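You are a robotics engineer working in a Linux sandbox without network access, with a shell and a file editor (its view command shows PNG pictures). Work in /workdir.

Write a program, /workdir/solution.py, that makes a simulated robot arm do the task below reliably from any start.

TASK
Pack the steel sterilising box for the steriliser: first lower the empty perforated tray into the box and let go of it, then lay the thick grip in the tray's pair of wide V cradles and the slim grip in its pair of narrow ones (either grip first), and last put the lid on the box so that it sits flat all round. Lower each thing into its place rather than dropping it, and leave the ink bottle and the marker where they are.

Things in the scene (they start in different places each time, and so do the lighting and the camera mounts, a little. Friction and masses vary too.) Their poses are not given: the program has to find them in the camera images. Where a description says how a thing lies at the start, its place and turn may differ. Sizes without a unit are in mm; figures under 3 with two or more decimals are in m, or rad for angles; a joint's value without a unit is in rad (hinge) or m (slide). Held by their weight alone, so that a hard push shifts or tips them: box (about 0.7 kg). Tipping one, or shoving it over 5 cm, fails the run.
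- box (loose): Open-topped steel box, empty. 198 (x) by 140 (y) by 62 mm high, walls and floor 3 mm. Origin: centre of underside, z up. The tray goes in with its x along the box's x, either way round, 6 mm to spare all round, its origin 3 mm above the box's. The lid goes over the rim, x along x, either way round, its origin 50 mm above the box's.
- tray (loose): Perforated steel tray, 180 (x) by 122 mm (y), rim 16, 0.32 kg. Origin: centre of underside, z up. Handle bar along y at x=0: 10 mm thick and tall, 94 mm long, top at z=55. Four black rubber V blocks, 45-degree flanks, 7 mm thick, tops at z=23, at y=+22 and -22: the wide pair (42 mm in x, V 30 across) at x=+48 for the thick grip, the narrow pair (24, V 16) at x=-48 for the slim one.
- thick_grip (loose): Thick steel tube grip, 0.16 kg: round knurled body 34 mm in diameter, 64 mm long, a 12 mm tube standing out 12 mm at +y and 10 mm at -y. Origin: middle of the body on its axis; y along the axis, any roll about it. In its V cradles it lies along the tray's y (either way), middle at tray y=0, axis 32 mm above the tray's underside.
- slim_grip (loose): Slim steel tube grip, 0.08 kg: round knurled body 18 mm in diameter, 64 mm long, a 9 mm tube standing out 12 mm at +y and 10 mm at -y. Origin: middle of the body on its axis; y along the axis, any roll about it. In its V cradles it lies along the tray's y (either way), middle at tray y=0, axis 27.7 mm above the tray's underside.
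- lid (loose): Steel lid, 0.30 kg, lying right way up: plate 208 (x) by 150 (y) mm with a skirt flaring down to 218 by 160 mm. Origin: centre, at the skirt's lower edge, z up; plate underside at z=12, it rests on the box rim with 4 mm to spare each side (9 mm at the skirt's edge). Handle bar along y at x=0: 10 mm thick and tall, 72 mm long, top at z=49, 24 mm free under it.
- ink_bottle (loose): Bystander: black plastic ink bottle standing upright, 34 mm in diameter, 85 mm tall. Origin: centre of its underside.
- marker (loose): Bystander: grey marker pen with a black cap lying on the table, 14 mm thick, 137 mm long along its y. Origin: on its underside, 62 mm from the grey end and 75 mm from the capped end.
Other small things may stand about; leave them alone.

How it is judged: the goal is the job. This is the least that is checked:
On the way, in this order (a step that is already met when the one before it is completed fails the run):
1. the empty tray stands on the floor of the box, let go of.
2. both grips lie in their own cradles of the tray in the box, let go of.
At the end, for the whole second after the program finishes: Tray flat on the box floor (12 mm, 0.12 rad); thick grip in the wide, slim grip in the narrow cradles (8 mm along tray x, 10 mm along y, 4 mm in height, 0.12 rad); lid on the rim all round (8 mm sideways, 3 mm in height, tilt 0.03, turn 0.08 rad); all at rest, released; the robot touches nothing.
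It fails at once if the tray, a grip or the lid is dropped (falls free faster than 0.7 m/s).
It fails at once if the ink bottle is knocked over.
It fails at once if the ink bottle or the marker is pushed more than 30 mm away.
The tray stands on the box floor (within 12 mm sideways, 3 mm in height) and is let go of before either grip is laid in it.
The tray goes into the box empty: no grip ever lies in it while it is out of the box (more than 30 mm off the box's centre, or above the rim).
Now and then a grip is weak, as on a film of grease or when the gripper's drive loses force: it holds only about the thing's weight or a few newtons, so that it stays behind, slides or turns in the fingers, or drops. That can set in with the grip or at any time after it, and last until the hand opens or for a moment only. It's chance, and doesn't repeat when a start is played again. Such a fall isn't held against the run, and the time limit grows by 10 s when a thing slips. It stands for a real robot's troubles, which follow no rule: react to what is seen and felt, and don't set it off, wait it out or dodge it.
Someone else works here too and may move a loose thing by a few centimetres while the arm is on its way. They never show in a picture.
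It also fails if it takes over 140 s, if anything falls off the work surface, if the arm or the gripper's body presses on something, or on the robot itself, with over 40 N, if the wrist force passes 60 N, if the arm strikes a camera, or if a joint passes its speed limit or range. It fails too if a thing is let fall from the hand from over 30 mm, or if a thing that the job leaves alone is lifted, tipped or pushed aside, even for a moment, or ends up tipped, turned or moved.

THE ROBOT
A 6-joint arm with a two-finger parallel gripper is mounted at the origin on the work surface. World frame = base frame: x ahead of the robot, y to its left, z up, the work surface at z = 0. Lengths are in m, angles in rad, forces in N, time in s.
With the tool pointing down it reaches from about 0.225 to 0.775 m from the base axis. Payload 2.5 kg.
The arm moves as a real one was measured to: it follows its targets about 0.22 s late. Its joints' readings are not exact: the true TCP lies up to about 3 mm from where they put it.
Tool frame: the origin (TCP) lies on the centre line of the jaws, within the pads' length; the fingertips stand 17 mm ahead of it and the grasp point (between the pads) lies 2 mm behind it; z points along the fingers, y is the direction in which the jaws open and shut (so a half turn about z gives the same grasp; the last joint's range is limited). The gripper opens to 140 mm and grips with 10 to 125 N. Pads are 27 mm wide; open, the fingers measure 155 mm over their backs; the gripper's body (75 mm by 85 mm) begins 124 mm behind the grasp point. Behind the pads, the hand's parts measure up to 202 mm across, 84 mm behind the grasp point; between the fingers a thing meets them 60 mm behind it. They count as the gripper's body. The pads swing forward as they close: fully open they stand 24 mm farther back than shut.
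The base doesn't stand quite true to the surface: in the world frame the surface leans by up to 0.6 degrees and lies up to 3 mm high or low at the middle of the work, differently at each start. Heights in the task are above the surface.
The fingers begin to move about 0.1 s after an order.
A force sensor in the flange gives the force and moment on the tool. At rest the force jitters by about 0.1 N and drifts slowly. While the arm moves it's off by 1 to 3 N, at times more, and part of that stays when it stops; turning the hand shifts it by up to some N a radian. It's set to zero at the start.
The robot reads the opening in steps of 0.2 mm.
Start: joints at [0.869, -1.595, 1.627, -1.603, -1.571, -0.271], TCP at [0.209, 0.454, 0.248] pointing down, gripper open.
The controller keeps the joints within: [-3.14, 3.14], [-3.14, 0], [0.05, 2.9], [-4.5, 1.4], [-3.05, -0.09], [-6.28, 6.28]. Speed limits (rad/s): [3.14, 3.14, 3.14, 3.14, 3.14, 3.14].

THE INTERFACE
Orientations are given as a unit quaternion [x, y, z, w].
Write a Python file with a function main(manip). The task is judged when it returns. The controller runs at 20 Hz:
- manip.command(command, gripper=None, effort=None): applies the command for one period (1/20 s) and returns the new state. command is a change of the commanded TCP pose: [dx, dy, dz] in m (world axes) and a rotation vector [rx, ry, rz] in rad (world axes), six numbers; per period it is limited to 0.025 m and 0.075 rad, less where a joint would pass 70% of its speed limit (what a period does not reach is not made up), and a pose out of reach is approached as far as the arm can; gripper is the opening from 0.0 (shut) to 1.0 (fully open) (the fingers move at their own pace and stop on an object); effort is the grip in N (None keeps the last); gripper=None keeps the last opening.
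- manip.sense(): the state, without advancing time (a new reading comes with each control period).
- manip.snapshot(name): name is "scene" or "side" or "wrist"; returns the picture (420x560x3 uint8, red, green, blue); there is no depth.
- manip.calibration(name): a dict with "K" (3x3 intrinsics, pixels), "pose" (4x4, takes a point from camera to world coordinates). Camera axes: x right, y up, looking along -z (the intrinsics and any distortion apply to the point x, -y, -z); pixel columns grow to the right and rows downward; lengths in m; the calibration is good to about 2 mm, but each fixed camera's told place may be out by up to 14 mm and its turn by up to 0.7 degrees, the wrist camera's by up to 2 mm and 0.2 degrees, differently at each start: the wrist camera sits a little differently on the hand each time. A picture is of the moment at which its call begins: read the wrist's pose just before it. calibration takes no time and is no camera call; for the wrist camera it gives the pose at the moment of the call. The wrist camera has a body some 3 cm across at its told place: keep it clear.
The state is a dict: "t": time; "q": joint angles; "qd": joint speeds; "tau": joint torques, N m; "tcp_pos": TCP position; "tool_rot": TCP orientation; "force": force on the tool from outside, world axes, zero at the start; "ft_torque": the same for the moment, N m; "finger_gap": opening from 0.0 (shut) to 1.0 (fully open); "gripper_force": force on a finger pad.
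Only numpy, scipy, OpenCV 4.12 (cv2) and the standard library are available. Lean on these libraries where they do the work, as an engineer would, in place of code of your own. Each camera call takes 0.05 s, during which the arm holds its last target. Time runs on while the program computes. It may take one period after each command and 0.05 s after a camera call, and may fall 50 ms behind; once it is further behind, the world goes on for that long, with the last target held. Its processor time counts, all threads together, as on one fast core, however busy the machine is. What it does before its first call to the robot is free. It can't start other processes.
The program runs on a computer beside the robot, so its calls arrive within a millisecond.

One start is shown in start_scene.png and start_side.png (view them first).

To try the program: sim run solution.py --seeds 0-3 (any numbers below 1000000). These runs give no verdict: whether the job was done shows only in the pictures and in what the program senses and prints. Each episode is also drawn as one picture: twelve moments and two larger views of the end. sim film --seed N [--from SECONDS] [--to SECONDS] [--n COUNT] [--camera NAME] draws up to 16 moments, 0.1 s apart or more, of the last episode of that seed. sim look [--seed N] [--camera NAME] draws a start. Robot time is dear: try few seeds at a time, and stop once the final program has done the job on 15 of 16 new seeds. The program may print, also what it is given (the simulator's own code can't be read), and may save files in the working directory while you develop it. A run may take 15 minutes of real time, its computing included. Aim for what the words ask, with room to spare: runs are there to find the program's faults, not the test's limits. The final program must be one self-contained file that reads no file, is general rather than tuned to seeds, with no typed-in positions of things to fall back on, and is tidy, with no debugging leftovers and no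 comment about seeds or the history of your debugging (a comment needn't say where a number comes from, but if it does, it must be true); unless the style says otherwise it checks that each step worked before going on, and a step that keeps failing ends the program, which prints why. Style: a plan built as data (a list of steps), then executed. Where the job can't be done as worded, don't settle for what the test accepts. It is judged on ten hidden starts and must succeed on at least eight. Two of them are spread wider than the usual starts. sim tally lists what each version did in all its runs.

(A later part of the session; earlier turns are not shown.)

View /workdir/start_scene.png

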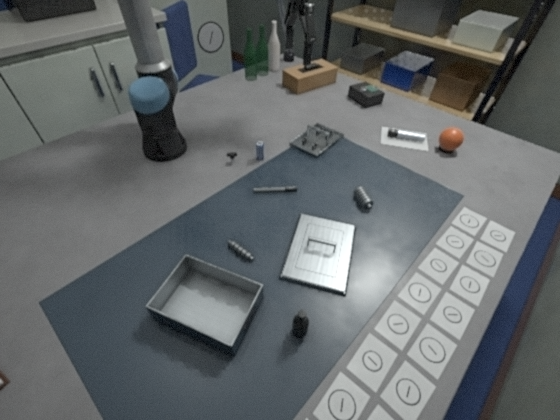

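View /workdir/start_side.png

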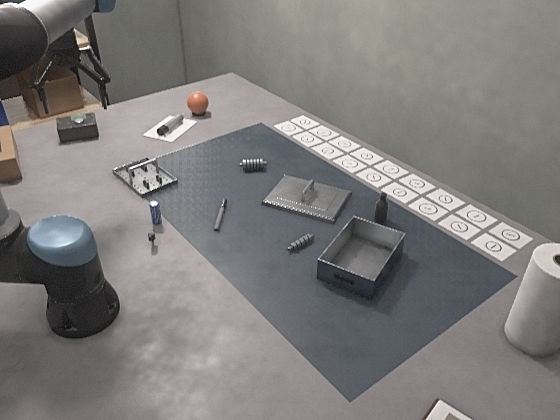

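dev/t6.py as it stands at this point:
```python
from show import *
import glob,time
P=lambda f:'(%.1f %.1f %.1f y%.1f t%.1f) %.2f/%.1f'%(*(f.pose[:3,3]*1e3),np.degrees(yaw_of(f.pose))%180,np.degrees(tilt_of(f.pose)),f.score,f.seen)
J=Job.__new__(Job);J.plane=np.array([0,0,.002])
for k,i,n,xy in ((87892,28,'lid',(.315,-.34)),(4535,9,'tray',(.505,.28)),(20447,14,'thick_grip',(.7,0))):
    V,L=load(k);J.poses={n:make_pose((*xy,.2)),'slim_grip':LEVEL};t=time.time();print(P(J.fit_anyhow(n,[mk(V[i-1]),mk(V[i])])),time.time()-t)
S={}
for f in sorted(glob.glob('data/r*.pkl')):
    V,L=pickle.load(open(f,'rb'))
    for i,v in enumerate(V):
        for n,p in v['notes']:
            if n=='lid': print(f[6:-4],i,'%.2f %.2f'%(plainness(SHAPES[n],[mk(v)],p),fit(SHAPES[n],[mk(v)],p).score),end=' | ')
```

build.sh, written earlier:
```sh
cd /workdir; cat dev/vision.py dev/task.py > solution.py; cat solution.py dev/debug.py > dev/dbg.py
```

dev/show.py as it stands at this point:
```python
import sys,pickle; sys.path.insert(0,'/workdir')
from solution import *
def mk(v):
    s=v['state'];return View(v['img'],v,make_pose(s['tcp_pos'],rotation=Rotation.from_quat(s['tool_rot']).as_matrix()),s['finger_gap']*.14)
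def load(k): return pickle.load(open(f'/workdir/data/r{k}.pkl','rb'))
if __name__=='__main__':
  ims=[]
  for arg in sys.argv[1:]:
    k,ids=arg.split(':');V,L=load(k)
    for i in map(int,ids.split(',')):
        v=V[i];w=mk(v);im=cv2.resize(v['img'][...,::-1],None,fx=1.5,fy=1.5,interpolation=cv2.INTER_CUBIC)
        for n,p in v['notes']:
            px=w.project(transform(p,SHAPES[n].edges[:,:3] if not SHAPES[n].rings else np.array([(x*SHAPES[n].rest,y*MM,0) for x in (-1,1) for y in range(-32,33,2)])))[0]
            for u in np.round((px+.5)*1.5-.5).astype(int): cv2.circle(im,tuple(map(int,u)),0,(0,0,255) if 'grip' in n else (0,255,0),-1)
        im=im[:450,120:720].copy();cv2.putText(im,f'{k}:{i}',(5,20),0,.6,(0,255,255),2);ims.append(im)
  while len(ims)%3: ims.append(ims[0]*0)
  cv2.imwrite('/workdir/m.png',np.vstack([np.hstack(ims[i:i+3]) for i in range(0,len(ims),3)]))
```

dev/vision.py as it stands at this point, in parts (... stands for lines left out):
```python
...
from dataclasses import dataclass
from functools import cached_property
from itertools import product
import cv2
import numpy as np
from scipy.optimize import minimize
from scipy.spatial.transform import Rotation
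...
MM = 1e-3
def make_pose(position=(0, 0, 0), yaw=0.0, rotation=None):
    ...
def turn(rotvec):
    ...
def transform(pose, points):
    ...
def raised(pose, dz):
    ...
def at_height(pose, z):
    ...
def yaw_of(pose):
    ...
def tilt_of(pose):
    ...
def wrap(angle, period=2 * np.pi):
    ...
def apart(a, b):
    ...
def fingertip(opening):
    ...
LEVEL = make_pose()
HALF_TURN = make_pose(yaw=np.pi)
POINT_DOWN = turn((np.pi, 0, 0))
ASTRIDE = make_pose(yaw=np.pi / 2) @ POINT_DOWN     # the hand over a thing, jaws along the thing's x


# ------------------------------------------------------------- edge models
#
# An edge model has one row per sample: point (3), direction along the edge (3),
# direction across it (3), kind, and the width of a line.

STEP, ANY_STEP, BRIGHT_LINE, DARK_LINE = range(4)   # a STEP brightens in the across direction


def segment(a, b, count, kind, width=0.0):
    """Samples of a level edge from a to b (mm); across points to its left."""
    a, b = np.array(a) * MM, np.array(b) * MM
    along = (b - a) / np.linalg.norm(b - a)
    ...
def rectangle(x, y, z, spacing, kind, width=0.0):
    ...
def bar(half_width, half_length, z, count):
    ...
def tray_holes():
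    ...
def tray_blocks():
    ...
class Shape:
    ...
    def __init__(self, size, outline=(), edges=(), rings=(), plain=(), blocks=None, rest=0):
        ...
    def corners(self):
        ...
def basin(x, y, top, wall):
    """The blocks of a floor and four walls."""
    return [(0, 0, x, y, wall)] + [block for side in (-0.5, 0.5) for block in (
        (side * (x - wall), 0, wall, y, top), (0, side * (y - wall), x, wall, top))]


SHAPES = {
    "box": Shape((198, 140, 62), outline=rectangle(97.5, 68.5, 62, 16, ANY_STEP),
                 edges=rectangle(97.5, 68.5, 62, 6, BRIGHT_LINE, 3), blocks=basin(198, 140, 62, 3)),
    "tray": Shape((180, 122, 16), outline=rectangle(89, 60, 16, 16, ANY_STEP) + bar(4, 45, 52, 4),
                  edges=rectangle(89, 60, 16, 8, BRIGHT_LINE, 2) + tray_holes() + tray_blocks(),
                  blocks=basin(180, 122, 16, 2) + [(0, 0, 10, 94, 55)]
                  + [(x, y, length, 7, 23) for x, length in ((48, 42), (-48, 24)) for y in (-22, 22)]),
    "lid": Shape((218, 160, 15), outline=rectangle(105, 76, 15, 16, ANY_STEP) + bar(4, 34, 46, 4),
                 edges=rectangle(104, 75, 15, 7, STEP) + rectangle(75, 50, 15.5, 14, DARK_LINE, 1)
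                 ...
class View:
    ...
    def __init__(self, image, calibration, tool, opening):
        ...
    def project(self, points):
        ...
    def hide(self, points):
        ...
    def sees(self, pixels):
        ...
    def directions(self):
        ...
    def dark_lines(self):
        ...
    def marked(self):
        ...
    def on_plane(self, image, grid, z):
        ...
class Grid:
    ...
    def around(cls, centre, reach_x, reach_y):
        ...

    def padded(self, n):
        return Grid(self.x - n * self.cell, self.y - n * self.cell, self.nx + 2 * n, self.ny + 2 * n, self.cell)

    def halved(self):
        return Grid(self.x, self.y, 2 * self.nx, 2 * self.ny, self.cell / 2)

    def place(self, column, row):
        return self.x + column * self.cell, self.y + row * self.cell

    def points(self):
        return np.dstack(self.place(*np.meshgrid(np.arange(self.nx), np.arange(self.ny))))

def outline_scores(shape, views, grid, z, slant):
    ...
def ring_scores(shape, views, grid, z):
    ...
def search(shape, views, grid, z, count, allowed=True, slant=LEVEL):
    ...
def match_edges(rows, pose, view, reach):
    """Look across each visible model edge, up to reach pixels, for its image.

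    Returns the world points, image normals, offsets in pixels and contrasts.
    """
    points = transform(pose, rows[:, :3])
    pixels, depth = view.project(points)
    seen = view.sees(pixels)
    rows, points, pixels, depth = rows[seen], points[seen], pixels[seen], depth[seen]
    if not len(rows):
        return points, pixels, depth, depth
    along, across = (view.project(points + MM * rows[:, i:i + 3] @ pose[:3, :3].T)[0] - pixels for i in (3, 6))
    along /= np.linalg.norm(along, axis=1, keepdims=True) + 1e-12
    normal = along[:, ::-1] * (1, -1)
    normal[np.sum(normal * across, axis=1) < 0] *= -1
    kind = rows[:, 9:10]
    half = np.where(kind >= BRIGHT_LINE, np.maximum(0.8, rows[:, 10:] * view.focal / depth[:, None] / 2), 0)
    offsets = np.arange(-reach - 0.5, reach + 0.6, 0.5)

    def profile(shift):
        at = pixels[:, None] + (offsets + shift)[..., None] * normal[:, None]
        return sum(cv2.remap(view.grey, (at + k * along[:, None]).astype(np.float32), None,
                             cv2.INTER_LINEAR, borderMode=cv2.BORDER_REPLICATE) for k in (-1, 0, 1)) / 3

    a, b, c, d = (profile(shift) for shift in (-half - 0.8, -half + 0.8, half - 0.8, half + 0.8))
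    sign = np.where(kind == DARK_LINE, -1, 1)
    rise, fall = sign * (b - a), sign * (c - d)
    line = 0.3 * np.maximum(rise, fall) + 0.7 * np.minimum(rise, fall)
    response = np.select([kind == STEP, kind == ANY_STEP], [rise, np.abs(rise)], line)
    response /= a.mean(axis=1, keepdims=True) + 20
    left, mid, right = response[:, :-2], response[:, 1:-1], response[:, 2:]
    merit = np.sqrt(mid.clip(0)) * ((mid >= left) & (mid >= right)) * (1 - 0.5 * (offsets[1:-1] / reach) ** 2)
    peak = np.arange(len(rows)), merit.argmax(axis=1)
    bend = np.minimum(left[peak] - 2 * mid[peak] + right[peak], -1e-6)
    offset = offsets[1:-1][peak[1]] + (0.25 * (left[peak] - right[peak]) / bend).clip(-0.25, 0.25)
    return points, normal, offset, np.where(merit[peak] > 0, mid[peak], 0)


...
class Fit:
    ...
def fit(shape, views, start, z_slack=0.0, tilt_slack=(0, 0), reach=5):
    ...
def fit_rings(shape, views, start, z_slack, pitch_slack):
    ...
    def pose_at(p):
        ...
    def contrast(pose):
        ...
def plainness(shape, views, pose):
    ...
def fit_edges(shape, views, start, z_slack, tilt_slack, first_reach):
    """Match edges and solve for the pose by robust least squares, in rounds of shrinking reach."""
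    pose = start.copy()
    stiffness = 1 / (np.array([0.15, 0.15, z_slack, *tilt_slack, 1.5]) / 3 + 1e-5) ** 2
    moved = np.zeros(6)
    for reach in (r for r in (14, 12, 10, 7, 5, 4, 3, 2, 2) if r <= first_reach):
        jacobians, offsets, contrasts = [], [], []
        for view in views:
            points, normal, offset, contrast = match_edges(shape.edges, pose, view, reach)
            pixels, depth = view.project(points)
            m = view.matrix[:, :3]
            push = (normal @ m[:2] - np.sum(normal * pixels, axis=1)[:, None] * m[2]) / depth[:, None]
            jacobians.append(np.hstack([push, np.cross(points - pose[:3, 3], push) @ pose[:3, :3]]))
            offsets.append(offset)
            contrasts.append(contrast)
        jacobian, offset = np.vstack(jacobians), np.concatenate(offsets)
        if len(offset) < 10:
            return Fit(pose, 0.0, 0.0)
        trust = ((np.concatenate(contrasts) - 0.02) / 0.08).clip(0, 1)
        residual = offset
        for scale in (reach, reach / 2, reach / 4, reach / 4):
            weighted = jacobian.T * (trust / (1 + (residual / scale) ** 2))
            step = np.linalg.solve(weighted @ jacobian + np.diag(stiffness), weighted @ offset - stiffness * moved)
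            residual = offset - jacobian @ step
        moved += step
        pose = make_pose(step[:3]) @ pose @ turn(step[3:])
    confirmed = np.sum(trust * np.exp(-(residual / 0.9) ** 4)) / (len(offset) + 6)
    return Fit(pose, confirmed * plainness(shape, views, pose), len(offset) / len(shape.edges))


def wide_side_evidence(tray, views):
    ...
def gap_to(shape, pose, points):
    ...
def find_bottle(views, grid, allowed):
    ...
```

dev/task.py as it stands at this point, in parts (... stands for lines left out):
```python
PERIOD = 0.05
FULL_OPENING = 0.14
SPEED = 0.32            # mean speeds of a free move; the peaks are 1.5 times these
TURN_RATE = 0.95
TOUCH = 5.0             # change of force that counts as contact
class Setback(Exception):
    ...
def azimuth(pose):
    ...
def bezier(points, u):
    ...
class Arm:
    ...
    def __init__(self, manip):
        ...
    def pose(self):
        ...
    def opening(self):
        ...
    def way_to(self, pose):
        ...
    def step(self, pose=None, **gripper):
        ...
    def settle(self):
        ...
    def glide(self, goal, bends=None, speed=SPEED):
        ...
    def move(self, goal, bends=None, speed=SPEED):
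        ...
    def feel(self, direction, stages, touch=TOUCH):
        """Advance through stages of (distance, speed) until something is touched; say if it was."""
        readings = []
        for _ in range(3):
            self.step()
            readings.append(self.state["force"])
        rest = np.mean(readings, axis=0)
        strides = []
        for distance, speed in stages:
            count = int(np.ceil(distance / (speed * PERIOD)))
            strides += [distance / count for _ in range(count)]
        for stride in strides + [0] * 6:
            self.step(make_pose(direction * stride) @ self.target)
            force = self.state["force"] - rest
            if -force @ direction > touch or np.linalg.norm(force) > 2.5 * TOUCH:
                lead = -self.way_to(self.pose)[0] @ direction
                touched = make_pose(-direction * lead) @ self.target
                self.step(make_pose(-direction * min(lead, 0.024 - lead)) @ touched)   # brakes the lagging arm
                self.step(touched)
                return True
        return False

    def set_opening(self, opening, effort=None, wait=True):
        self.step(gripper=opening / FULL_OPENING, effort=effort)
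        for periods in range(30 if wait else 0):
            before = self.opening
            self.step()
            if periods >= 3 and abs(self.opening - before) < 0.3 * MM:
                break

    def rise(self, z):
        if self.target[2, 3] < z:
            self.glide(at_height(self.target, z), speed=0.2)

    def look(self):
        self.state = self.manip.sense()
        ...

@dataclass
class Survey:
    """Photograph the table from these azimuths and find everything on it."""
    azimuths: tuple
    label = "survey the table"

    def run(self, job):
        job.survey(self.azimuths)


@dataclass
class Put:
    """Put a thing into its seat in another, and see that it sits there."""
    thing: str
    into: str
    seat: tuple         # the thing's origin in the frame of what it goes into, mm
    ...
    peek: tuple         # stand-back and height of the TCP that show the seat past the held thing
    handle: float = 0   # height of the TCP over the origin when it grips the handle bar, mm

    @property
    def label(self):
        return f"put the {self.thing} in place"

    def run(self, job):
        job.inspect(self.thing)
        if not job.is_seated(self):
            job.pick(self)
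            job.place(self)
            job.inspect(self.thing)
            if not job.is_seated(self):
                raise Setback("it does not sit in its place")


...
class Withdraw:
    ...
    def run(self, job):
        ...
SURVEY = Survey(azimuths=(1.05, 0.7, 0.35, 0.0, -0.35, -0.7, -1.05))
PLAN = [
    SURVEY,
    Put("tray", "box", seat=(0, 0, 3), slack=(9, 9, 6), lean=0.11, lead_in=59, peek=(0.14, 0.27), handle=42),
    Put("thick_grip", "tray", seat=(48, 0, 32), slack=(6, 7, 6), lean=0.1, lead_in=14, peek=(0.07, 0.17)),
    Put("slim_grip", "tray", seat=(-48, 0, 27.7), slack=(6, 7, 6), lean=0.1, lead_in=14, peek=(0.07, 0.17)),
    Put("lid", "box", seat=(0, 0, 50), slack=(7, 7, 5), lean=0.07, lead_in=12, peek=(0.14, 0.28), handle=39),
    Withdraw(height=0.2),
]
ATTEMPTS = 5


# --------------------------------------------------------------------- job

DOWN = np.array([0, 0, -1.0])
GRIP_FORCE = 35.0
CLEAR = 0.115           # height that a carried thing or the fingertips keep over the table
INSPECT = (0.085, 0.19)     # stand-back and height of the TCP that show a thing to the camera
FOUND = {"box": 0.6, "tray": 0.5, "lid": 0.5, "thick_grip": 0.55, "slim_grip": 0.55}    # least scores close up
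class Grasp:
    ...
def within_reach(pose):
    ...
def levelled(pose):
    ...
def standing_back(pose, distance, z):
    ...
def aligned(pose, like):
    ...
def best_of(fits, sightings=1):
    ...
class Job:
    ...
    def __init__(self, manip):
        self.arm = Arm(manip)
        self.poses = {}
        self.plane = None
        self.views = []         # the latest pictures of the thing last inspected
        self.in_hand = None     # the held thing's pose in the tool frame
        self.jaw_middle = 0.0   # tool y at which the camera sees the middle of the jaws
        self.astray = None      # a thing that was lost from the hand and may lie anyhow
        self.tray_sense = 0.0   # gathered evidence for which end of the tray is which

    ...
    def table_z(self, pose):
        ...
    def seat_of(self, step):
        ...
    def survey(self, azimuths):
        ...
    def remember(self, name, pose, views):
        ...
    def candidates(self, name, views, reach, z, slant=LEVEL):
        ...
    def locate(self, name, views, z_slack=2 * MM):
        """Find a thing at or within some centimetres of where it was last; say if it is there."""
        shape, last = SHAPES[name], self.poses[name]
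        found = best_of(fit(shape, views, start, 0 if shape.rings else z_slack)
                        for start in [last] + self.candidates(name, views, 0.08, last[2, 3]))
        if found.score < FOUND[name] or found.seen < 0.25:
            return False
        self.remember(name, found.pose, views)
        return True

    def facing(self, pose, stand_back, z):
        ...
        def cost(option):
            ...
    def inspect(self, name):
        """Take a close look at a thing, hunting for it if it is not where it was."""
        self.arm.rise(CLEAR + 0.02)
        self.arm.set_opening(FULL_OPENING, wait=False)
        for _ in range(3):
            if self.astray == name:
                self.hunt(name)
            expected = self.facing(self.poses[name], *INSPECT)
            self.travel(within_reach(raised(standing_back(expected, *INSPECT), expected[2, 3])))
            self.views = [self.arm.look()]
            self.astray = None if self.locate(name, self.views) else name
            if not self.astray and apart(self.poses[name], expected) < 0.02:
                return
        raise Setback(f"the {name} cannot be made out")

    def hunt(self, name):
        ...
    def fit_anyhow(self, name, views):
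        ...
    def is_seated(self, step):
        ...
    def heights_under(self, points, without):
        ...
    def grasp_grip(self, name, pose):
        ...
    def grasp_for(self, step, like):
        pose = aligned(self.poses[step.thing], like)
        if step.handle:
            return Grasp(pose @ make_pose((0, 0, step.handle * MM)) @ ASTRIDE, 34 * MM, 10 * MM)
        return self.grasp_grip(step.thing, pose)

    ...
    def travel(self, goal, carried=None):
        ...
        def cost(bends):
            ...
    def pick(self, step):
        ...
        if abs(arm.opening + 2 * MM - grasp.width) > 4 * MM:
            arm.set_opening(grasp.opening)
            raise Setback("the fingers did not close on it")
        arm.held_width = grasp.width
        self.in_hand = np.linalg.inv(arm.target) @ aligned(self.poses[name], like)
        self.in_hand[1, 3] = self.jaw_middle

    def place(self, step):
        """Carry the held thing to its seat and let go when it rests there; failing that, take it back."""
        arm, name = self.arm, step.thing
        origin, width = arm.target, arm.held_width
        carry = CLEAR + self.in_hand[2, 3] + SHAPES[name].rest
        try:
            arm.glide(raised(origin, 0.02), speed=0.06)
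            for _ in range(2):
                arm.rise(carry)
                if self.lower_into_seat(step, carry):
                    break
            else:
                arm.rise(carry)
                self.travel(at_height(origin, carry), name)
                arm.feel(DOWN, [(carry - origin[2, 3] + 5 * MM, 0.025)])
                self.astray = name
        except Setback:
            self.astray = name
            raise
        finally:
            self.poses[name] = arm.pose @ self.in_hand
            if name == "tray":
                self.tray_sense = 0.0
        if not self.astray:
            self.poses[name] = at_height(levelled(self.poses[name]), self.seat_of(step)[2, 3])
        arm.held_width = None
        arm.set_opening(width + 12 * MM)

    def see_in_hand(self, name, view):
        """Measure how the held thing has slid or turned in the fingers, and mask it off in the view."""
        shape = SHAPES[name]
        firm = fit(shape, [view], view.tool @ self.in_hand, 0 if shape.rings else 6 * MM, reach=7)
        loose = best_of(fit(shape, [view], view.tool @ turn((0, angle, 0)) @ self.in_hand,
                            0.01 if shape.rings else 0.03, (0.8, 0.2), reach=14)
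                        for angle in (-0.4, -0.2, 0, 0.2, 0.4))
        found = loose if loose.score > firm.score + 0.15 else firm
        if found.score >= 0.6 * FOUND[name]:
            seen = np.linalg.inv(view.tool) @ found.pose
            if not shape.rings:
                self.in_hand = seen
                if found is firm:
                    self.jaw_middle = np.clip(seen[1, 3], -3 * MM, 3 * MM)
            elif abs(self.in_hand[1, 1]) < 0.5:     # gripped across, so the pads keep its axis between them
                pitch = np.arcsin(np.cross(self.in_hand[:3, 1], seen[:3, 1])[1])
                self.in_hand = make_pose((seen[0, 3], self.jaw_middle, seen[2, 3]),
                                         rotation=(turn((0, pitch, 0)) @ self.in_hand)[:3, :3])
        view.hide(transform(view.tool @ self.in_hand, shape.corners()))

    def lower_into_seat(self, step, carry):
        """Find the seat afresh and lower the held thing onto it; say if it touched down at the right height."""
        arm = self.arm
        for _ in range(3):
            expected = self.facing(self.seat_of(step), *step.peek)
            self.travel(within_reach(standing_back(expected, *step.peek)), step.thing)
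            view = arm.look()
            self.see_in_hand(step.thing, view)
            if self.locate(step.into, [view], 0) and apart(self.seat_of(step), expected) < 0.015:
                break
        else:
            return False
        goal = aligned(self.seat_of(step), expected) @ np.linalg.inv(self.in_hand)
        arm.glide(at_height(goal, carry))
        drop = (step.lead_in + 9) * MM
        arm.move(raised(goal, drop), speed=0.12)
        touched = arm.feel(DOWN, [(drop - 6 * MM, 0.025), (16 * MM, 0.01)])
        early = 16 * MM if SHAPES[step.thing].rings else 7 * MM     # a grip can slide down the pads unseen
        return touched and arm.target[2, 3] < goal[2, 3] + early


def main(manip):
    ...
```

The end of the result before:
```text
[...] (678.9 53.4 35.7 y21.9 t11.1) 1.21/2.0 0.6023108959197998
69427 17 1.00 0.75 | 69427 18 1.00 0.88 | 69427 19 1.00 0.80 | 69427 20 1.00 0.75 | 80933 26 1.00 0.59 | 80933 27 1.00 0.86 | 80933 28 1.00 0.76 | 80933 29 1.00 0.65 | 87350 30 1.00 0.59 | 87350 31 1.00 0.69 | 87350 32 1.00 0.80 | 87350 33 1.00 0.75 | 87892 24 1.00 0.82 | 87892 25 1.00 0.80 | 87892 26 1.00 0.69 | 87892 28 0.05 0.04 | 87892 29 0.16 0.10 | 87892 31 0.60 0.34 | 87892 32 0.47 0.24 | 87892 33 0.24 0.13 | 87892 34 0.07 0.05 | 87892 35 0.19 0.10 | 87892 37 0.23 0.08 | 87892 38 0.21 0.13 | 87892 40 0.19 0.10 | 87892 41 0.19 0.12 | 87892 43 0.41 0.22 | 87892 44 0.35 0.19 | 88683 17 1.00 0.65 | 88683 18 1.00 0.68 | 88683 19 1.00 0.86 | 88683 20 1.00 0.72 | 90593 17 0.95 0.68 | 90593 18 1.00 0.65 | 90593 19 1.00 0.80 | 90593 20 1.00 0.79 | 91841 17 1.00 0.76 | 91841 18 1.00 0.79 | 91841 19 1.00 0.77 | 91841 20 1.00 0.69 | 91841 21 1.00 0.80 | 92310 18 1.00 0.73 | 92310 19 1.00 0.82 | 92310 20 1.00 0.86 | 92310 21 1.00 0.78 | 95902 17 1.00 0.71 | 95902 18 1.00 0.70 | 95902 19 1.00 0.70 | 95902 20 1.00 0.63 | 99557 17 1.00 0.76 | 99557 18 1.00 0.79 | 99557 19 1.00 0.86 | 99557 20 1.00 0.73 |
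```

```bash
cd /workdir; cat > dev/t7.py <<'E'
from show import *
J=Job.__new__(Job);J.plane=np.array([0,0,.002])
V,L=load(87892);J.poses={'lid':make_pose((.315,-.34,.2))};p=J.fit_anyhow('lid',[mk(V[27]),mk(V[28])]).pose
items=[(V[27],'lid',p),(V[28],'lid',p)]
for k,i in((80933,26),(87350,30)):
    v=load(k)[0][i];items.append((v,*v['notes'][0]))
V=load(71025)[0];vs=[mk(v) for v in V[:5]]
p=fit(SHAPES['box'],vs,search(SHAPES['box'],vs,Grid.around((.6,.1),.1,.1),0,1)[0],.008).pose
items+=[(V[1],'box',p),(V[2],'box',p)]
ims=[]
for v,n,p in items:
    w=mk(v);im=cv2.resize(v['img'][...,::-1],None,fx=2.5,fy=2.5,interpolation=cv2.INTER_CUBIC)
    pts,nr,off,c=match_edges(SHAPES[n].edges,p,w,2);px=(w.project(pts)[0]+.5)*2.5-.5
    for u,o,cc in zip(px,off,c): cv2.circle(im,tuple(map(int,u.round())),1,(0,255,0) if abs(o)<.9 and cc>.06 else (0,0,255),-1)
    ims.append(cv2.getRectSubPix(im,(560,460),tuple(px.mean(0))))
cv2.imwrite('m.png',np.vstack([np.hstack(ims[:3]),np.hstack(ims[3:])]))
E
python3 dev/t7.py
```

View /workdir/m.png

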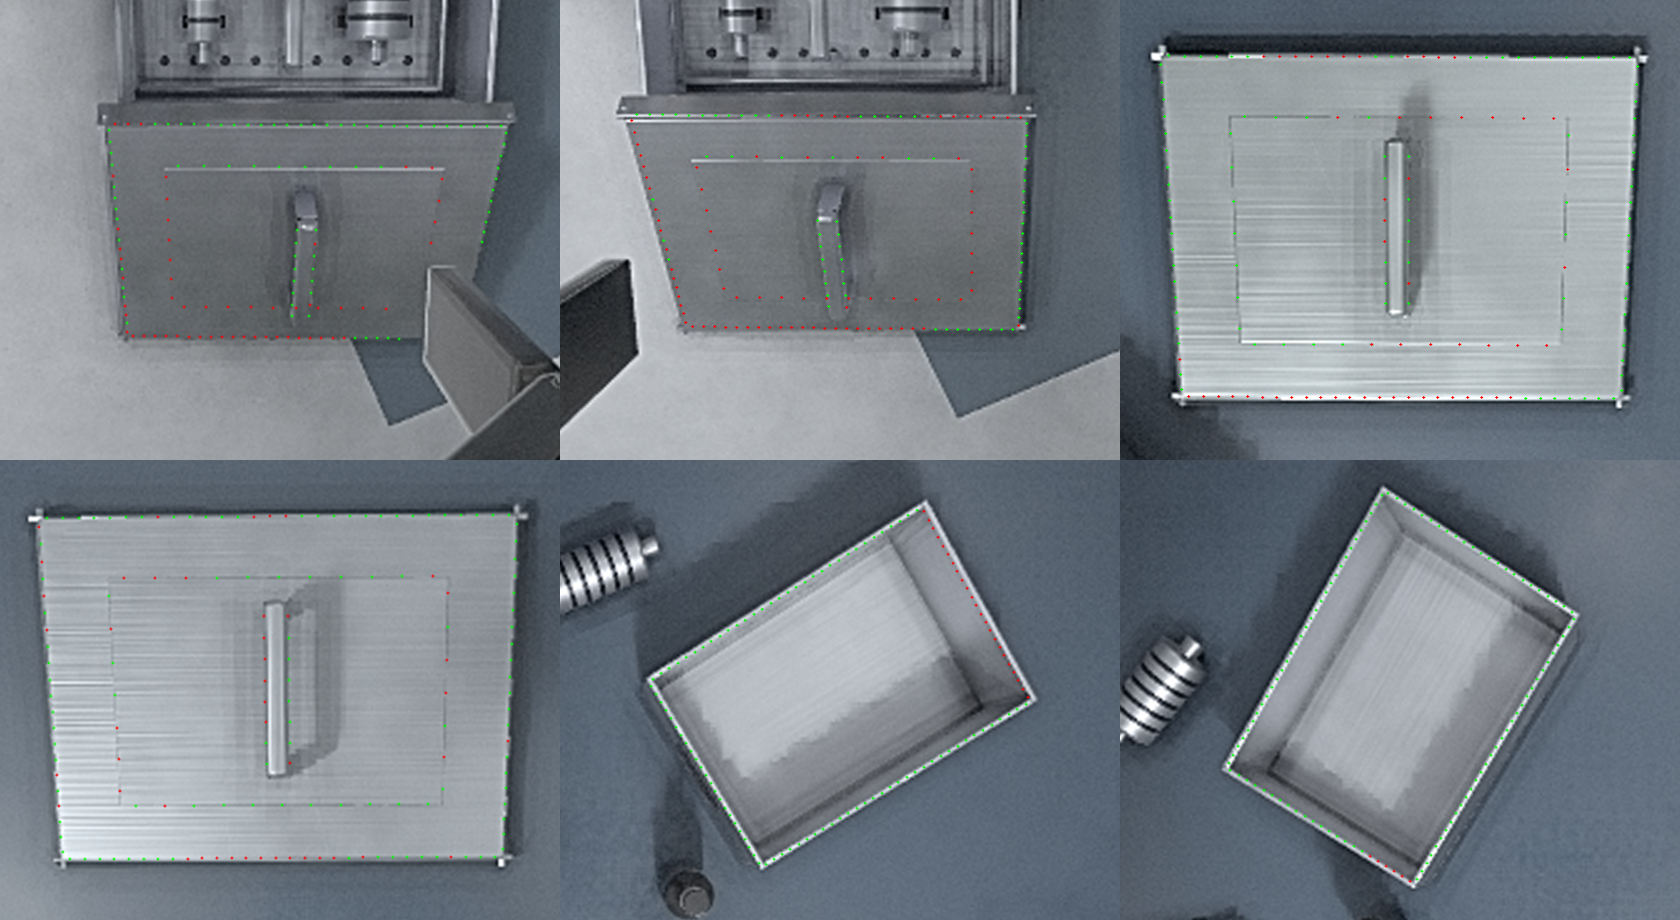

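```bash
cd /workdir; python3 - <<'E'
import pickle,numpy as np
for k,t in((95902,10.4),(92310,8.3),(20447,10.0),(87350,10.0),(4535,9.7)):
    V,L=pickle.load(open(f'data/r{k}.pkl','rb'))
    s=min(L,key=lambda s:abs(s['t']-t));p=V[5]['notes'][0][1][:3,3]
    print(k,(s['tcp_pos']-p).round(3),np.linalg.norm(s['tcp_pos']-p).round(3),[round(v['state']['t'],1) for v in V[5:8]])
def rep(a,b):
    global s
    assert a in s,a
    s=s.replace(a,b)
s=open('dev/vision.py').read()
rep("STEP, ANY_STEP, BRIGHT_LINE, DARK_LINE = range(4)   # a STEP brightens in the across direction","STEP, ANY_STEP, BRIGHT_LINE, DARK_LINE, ANY_LINE = range(5)     # a STEP mostly brightens going across")
rep("15.5, 14, DARK_LINE, 1","15.5, 14, ANY_LINE, 1")
rep("    sign = np.where(kind == DARK_LINE, -1, 1)\n","    sign = np.where((kind == DARK_LINE) | (kind == ANY_LINE) & (b + c < a + d), -1, 1)\n")
rep("[rise, np.abs(rise)]","[np.maximum(rise, -0.3 * rise), np.abs(rise)]")
rep("(residual / 0.9)","(residual / 1.1)")
open('dev/vision.py','w').write(s)
s=open('dev/task.py').read()
rep("self.astray = None      # a thing that was lost from the hand and may lie anyhow","self.astray = set()     # things that were lost from hand or sight and may lie anyhow")
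rep('''            if self.astray == name:
''','''            if name in self.astray:
''')
rep('''            self.astray = None if self.locate(name, self.views) else name
            if not self.astray and apart(self.poses[name], expected) < 0.02:
                return
''','''            self.astray.discard(name)
            if not self.locate(name, self.views):
                self.astray.add(name)
            elif apart(self.poses[name], expected) < 0.02:
                return
''')
rep('''    def run(self, job):
        job.inspect(self.thing)
''','''    def run(self, job):
        if self.into in job.astray:
            job.inspect(self.into)
        job.inspect(self.thing)
''')
a=s.index("    def place(");b=s.index("    def see_in_hand")
s=s[:a]+'''    def place(self, step):
        """Carry the held thing to its seat and let go when it rests there; failing that, take it back."""
        arm, name = self.arm, step.thing
        origin = arm.target
        carry = CLEAR + self.in_hand[2, 3] + SHAPES[name].rest
        self.astray.add(name)
        try:
            arm.glide(raised(origin, 0.02), speed=0.06)
            if tilt_of(origin) > 0.1:
                arm.rise(carry)
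                arm.glide(levelled(arm.target) @ POINT_DOWN)
            seated = any(self.lower_into_seat(step, carry) for _ in range(2))
            if not seated:
                self.take_back(name, origin, carry)
        finally:
            self.poses[name] = arm.pose @ self.in_hand
            if name == "tray":
                self.tray_sense = 0.0
        arm.release()
        if not seated:
            raise Setback("it would not go in, and was put back")
        self.poses[name] = at_height(levelled(self.poses[name]), self.seat_of(step)[2, 3])
        self.astray.discard(name)

    def take_back(self, name, origin, carry):
        self.arm.rise(carry)
        self.travel(at_height(origin, carry), name)
        self.arm.move(raised(origin, 0.025), speed=0.12)
        self.arm.feel(DOWN, [(0.018, 0.025), (0.012, 0.008)])

'''+s[b:]
rep('''        arm = self.arm
        for _ in range(3):
            expected = self.facing(self.seat_of''','''        arm = self.arm
        arm.rise(carry)
        for _ in range(3):
            expected = self.facing(self.seat_of''')
rep('''        else:
            return False
        goal =''','''        else:
            self.astray.add(step.into)
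            return False
        self.astray.discard(step.into)
        goal =''')
rep('''    def rise(self''','''    def release(self):
        width, self.held_width = self.held_width, None
        self.set_opening(width + 12 * MM)

    def rise(self''')
a=s.index("PLAN = [");b=s.index("ATTEMPTS = 5")
s=s[:a]+'''TRAY = Put("tray", "box", seat=(0, 0, 3), slack=(9, 9, 6), lean=0.11, lead_in=59, peek=(0.14, 0.27), handle=42)
THICK_GRIP = Put("thick_grip", "tray", seat=(48, 0, 32), slack=(6, 7, 6), lean=0.1, lead_in=14, peek=(0.07, 0.17))
SLIM_GRIP = Put("slim_grip", "tray", seat=(-48, 0, 27.7), slack=(6, 7, 6), lean=0.1, lead_in=14, peek=(0.07, 0.17))
LID = Put("lid", "box", seat=(0, 0, 50), slack=(7, 7, 5), lean=0.07, lead_in=12, peek=(0.14, 0.28), handle=39)
PLAN = [
    SURVEY,
    TRAY,
    THICK_GRIP,
    SLIM_GRIP,
    THICK_GRIP,     # only a look, unless it has been knocked out of its cradles
    LID,
    Withdraw(height=0.2),
]
'''+s[b:]
rep('''        if step.handle:
            return Grasp(pose @ make_pose((0, 0, step.handle * MM)) @ ASTRIDE, 34 * MM, 10 * MM)
        return self.grasp_grip(step.thing, pose)
''','''        if not step.handle:
            return self.grasp_grip(step.thing, pose)
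        hand = pose @ make_pose((0, 0, step.handle * MM)) @ ASTRIDE
        wrist = transform(hand, (0, 0, -0.4))
        if tilt_of(hand) > 0.8 or np.linalg.norm(wrist[:2]) < 0.22:
            raise Setback("its handle leans out of the arm's reach")
        return Grasp(hand, opening=34 * MM, width=10 * MM)
''')
open('dev/task.py','w').write(s)
E
sh dev/build.sh; python3 dev/t6.py; echo;  sim run dev/drop.py --seeds 8,10,11,13,14,15 > run3.txt; grep -vE 'feel |locate.*True|see_in|seat .*True|seated.*True' run3.txt | cut -c1-220
```

```text
95902 [-0.02  -0.02   0.209] 0.211 [11.2, 12.2, 18.6]
92310 [-0.075 -0.037  0.279] 0.291 [9.0, 9.8, 10.8]
20447 [-0.063 -0.047  0.186] 0.202 [9.7, 10.7, 11.4]
87350 [0.007 0.026 0.206] 0.208 [10.7, 11.5, 12.5]
4535 [-0.051 -0.131  0.235] 0.274 [10.8, 11.7, 12.8]
(302.8 -364.1 33.4 y156.6 t22.8) 0.68/1.9 1.6727633476257324
(519.2 246.6 12.2 y46.3 t5.3) 0.97/2.0 0.08185076713562012
(678.9 53.4 35.7 y21.9 t11.1) 1.21/2.0 0.5720314979553223
69427 17 1.00 0.80 | 69427 18 1.00 0.89 | 69427 19 1.00 0.85 | 69427 20 1.00 0.77 | 80933 26 1.00 0.69 | 80933 27 1.00 0.88 | 80933 28 1.00 0.78 | 80933 29 1.00 0.74 | 87350 30 1.00 0.68 | 87350 31 1.00 0.73 | 87350 32 1.00 0.80 | 87350 33 1.00 0.81 | 87892 24 1.00 0.84 | 87892 25 1.00 0.84 | 87892 26 1.00 0.70 | 87892 28 0.05 0.05 | 87892 29 0.16 0.12 | 87892 31 0.60 0.37 | 87892 32 0.47 0.28 | 87892 33 0.24 0.14 | 87892 34 0.07 0.05 | 87892 35 0.19 0.12 | 87892 37 0.23 0.10 | 87892 38 0.21 0.14 | 87892 40 0.19 0.08 | 87892 41 0.19 0.13 | 87892 43 0.41 0.26 | 87892 44 0.35 0.21 | 88683 17 1.00 0.72 | 88683 18 1.00 0.77 | 88683 19 1.00 0.83 | 88683 20 1.00 0.77 | 90593 17 0.95 0.72 | 90593 18 1.00 0.73 | 90593 19 1.00 0.81 | 90593 20 1.00 0.83 | 91841 17 1.00 0.79 | 91841 18 1.00 0.81 | 91841 19 1.00 0.84 | 91841 20 1.00 0.74 | 91841 21 1.00 0.85 | 92310 18 1.00 0.78 | 92310 19 1.00 0.85 | 92310 20 1.00 0.87 | 92310 21 1.00 0.83 | 95902 17 1.00 0.75 | 95902 18 1.00 0.73 | 95902 19 1.00 0.75 | 95902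 20 1.00 0.74 | 99557 17 1.00 0.80 | 99557 18 1.00 0.83 | 99557 19 1.00 0.87 | 99557 20 1.00 0.75 | 
seed 8: ran (107.47 s, 4.27 s of it while the program computed)
  peaks (forces smoothed over 0.04 s; joint_speed as a share of its limit): {'wrist_N': 8.22, 'joint_speed': 0.62}; upsets: ['tray was moved 16 mm at 12.0 s']
  printed:
    key 20447
    7.8 v6 survey box(631.9 47.1 1.7 y20.1 t0.0) tray(558.0 -431.0 2.1 y-53.5 t0.0) lid(498.4 394.5 2.0 y100.0 t0.0) thick_grip(473.6 -120.2 19.2 y8.7 t0.0) slim_grip(426.6 68.0 11.2 y41.1 t0.0) marker(655.9 -205.9 8.8 y
    put the tray in place: it slipped out of the fingers
    18.8 v11 hunt tray (570.7 -420.1 0.7 y-55.0 t0.0) 0.94/2.0 0.93/2.0 0.68/2.0
    put the tray in place: it slipped out of the fingers
    26.1 v15 hunt tray (570.9 -420.3 0.9 y-55.0 t0.0) 0.94/2.0 0.94/2.0 0.68/2.0
    49.5 INJECT [629. 128. 169.]
    put the thick_grip in place: it slipped out of the fingers
    put the thick_grip in place: the thick_grip is nowhere to be seen
    put the thick_grip in place: the thick_grip is nowhere to be seen
    put the thick_grip in place: the thick_grip is nowhere to be seen
    put the thick_grip in place: the thick_grip is nowhere to be seen
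    Stopped: could not put the thick_grip in place in 5 attempts.
seed 10: ran (86.33 s, 3.88 s of it while the program computed)
  peaks (forces smoothed over 0.04 s; joint_speed as a share of its limit): {'wrist_N': 14.04, 'joint_speed': 0.65}
  printed:
    key 87892
    7.8 v6 survey box(361.8 -234.2 1.7 y156.3 t0.0) tray(535.0 283.6 3.0 y-109.1 t0.0) lid(656.8 -27.4 1.6 y14.8 t0.0) thick_grip(454.9 136.7 19.7 y14.2 t0.0) slim_grip(658.9 -261.6 9.8 y82.6 t0.0) marker(691.0 230.4 9.4
    53.1 INJECT [ 314. -216.   72.]
    put the slim_grip in place: it slipped out of the fingers
    56.2 v19 hunt slim_grip (312.0 -215.3 34.7 y-24.4 t0.0) 0.91/2.0 0.91/2.0 0.91/2.0
    68.3 INJECT [ 315. -341.  256.]
    put the lid in place: it slipped out of the fingers
    70.9 v26 hunt lid (284.0 -388.1 1.4 y-26.8 t0.0) 0.79/1.9 0.78/1.9 0.77/1.9
    The box is packed and closed.
seed 11: ran (97.52 s, 2.22 s of it while the program computed)
  peaks (forces smoothed over 0.04 s; joint_speed as a share of its limit): {'wrist_N': 15.27, 'joint_speed': 0.36}
  printed:
    key 71025
    7.8 v6 survey box(609.5 98.1 -1.8 y148.1 t0.0) tray(393.7 -404.5 -1.7 y-93.1 t0.0) lid(343.3 286.0 -1.8 y10.2 t0.0) thick_grip(618.1 272.2 15.1 y46.7 t0.0) slim_grip(631.1 -327.4 7.3 y124.4 t0.0) marker(459.1 -406.8 
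    16.6 INJECT [ 363. -240.  197.]
    put the tray in place: it slipped out of the fingers
    19.1 v10 hunt tray (404.9 -179.8 5.6 y-62.5 t4.6) 0.93/2.0 0.87/2.0 0.43/2.0
    42.4 INJECT [650.  71.  60.]
    42.9 v17 lower_into_seat thick_grip False dz 23.0
    46.0 v18 lower_into_seat thick_grip False dz 22.1
    put the thick_grip in place: it would not go in, and was put back
    53.1 v20 hunt thick_grip (622.3 271.9 17.6 y47.6 t0.0) 1.07/2.0 1.07/2.0 1.07/2.0
    The box is packed and closed.
seed 13: ran (91.65 s, 2.25 s of it while the program computed)
  peaks (forces smoothed over 0.04 s; joint_speed as a share of its limit): {'wrist_N': 9.89, 'joint_speed': 0.39}; upsets: ['tray was moved 32 mm at 12.0 s']
  printed:
    key 4535
    7.8 v6 survey box(542.3 -392.3 2.7 y164.0 t0.0) tray(475.4 357.5 2.9 y46.7 t0.0) lid(632.6 -33.7 2.4 y27.6 t0.0) thick_grip(434.0 -199.9 20.1 y28.3 t0.0) slim_grip(602.7 291.5 11.4 y23.7 t0.0) marker(675.1 -231.5 9.2
    put the tray in place: it slipped out of the fingers
    19.4 INJECT [440. 428. 289.]
    20.6 v11 hunt tray (456.1 329.4 3.2 y46.7 t0.0) 0.97/2.0 0.97/2.0 0.48/2.0
    60.0 INJECT [481. -87. 157.]
    put the slim_grip in place: it slipped out of the fingers
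    62.5 v23 hunt slim_grip (519.5 -204.5 14.6 y171.2 t0.0) 0.98/2.0 0.98/2.0 0.98/2.0
    The box is packed and closed.
seed 14: ran (102.64 s, 3.69 s of it while the program computed)
  peaks (forces smoothed over 0.04 s; joint_speed as a share of its limit): {'wrist_N': 14.24, 'joint_speed': 0.61}
  printed:
    key 93749
    7.8 v6 survey box(552.5 386.8 0.0 y25.3 t0.0) tray(395.4 -410.4 1.3 y-114.7 t0.0) lid(697.5 39.5 0.7 y42.2 t0.0) thick_grip(577.5 -102.4 17.9 y103.3 t0.0) slim_grip(521.7 -47.4 9.8 y148.3 t0.0) marker(417.9 154.2 7.3
    17.2 INJECT [ 435. -144.  190.]
    put the tray in place: it slipped out of the fingers
    19.7 v10 hunt tray (409.8 -58.9 0.6 y-123.9 t0.0) 0.93/2.0 0.93/2.0 0.47/2.0
    60.3 INJECT [538. 106. 144.]
    put the slim_grip in place: it slipped out of the fingers
    62.8 v22 hunt slim_grip (563.7 218.6 15.6 y177.0 t0.0) 0.90/2.0 0.90/2.0 0.90/2.0
    put the lid in place: it slipped out of the fingers
    85.1 v31 hunt lid (696.4 38.2 2.8 y-137.4 t0.0) 0.79/2.0 0.79/2.0 0.78/2.0
    The box is packed and closed.
seed 15: ran (75.76 s, 2.56 s of it while the program computed)
  peaks (forces smoothed over 0.04 s; joint_speed as a share of its limit): {'wrist_N': 10.58, 'joint_speed': 0.59}
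  printed:
    key 78464
    7.8 v6 survey box(629.6 112.3 1.3 y149.0 t0.0) tray(461.2 -327.6 -1.1 y131.4 t0.0) lid(420.6 354.9 2.9 y158.7 t0.0) thick_grip(554.6 -42.6 17.5 y124.1 t0.0) slim_grip(418.8 163.3 10.8 y93.5 t0.0) marker(715.2 258.9 9
    17.2 INJECT [ 399. -198.  176.]
    put the tray in place: it slipped out of the fingers
    19.6 v10 hunt tray (391.4 -137.0 -2.3 y135.2 t0.0) 0.95/2.0 0.95/2.0 0.46/2.0
    57.6 INJECT [694. 114. 151.]
    put the slim_grip in place: it slipped out of the fingers
    60.4 v23 hunt slim_grip (670.8 77.7 34.3 y148.8 t0.0) 1.00/2.0 1.00/2.0 0.99/2.0
    61.7 v24 is_seated slim_grip False ERR (0.1 7.8 3.1 y1.2 t0.0)
    put the slim_grip in place: it slipped out of the fingers
    70.5 v27 hunt slim_grip (680.5 149.9 14.9 y-121.4 t0.0) 1.11/2.0 1.10/2.0 1.10/2.0
    73.1 v28 locate tray False (634.6 108.5 3.4 y149.1 t0.0) 0.39/1.0 0.28/1.0 0.27/1.0
    73.1 v28 is_seated slim_grip False ERR (32.6 -61.5 -16.2 y89.1 t0.0)
    put the slim_grip in place: there is no room for the fingers beside it
    73.8 v29 locate tray False (634.6 108.5 3.4 y149.1 t0.0) 0.38/1.0 0.32/1.0 0.25/1.0
    73.8 v29 is_seated slim_grip False ERR (32.6 -61.3 -16.2 y88.8 t0.0)
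    put the slim_grip in place: there is no room for the fingers beside it
    74.3 v30 locate tray False (634.6 108.5 3.4 y149.1 t0.0) 0.37/1.0 0.29/1.0 0.25/1.0
    74.3 v30 is_seated slim_grip False ERR (32.5 -61.5 -16.2 y89.1 t0.0)
    put the slim_grip in place: there is no room for the fingers beside it
    Stopped: could not put the slim_grip in place in 5 attempts.
seed 8 drawn, picture: /workdir/pics/film_30_8.png
seed 10 drawn, picture: /workdir/pics/film_30_10.png
seed 11 drawn, picture: /workdir/pics/film_30_11.png
seed 13 drawn, picture: /workdir/pics/film_30_13.png
seed 14 drawn, picture: /workdir/pics/film_30_14.png
seed 15 drawn, picture: /workdir/pics/film_30_15.png
6 run
```

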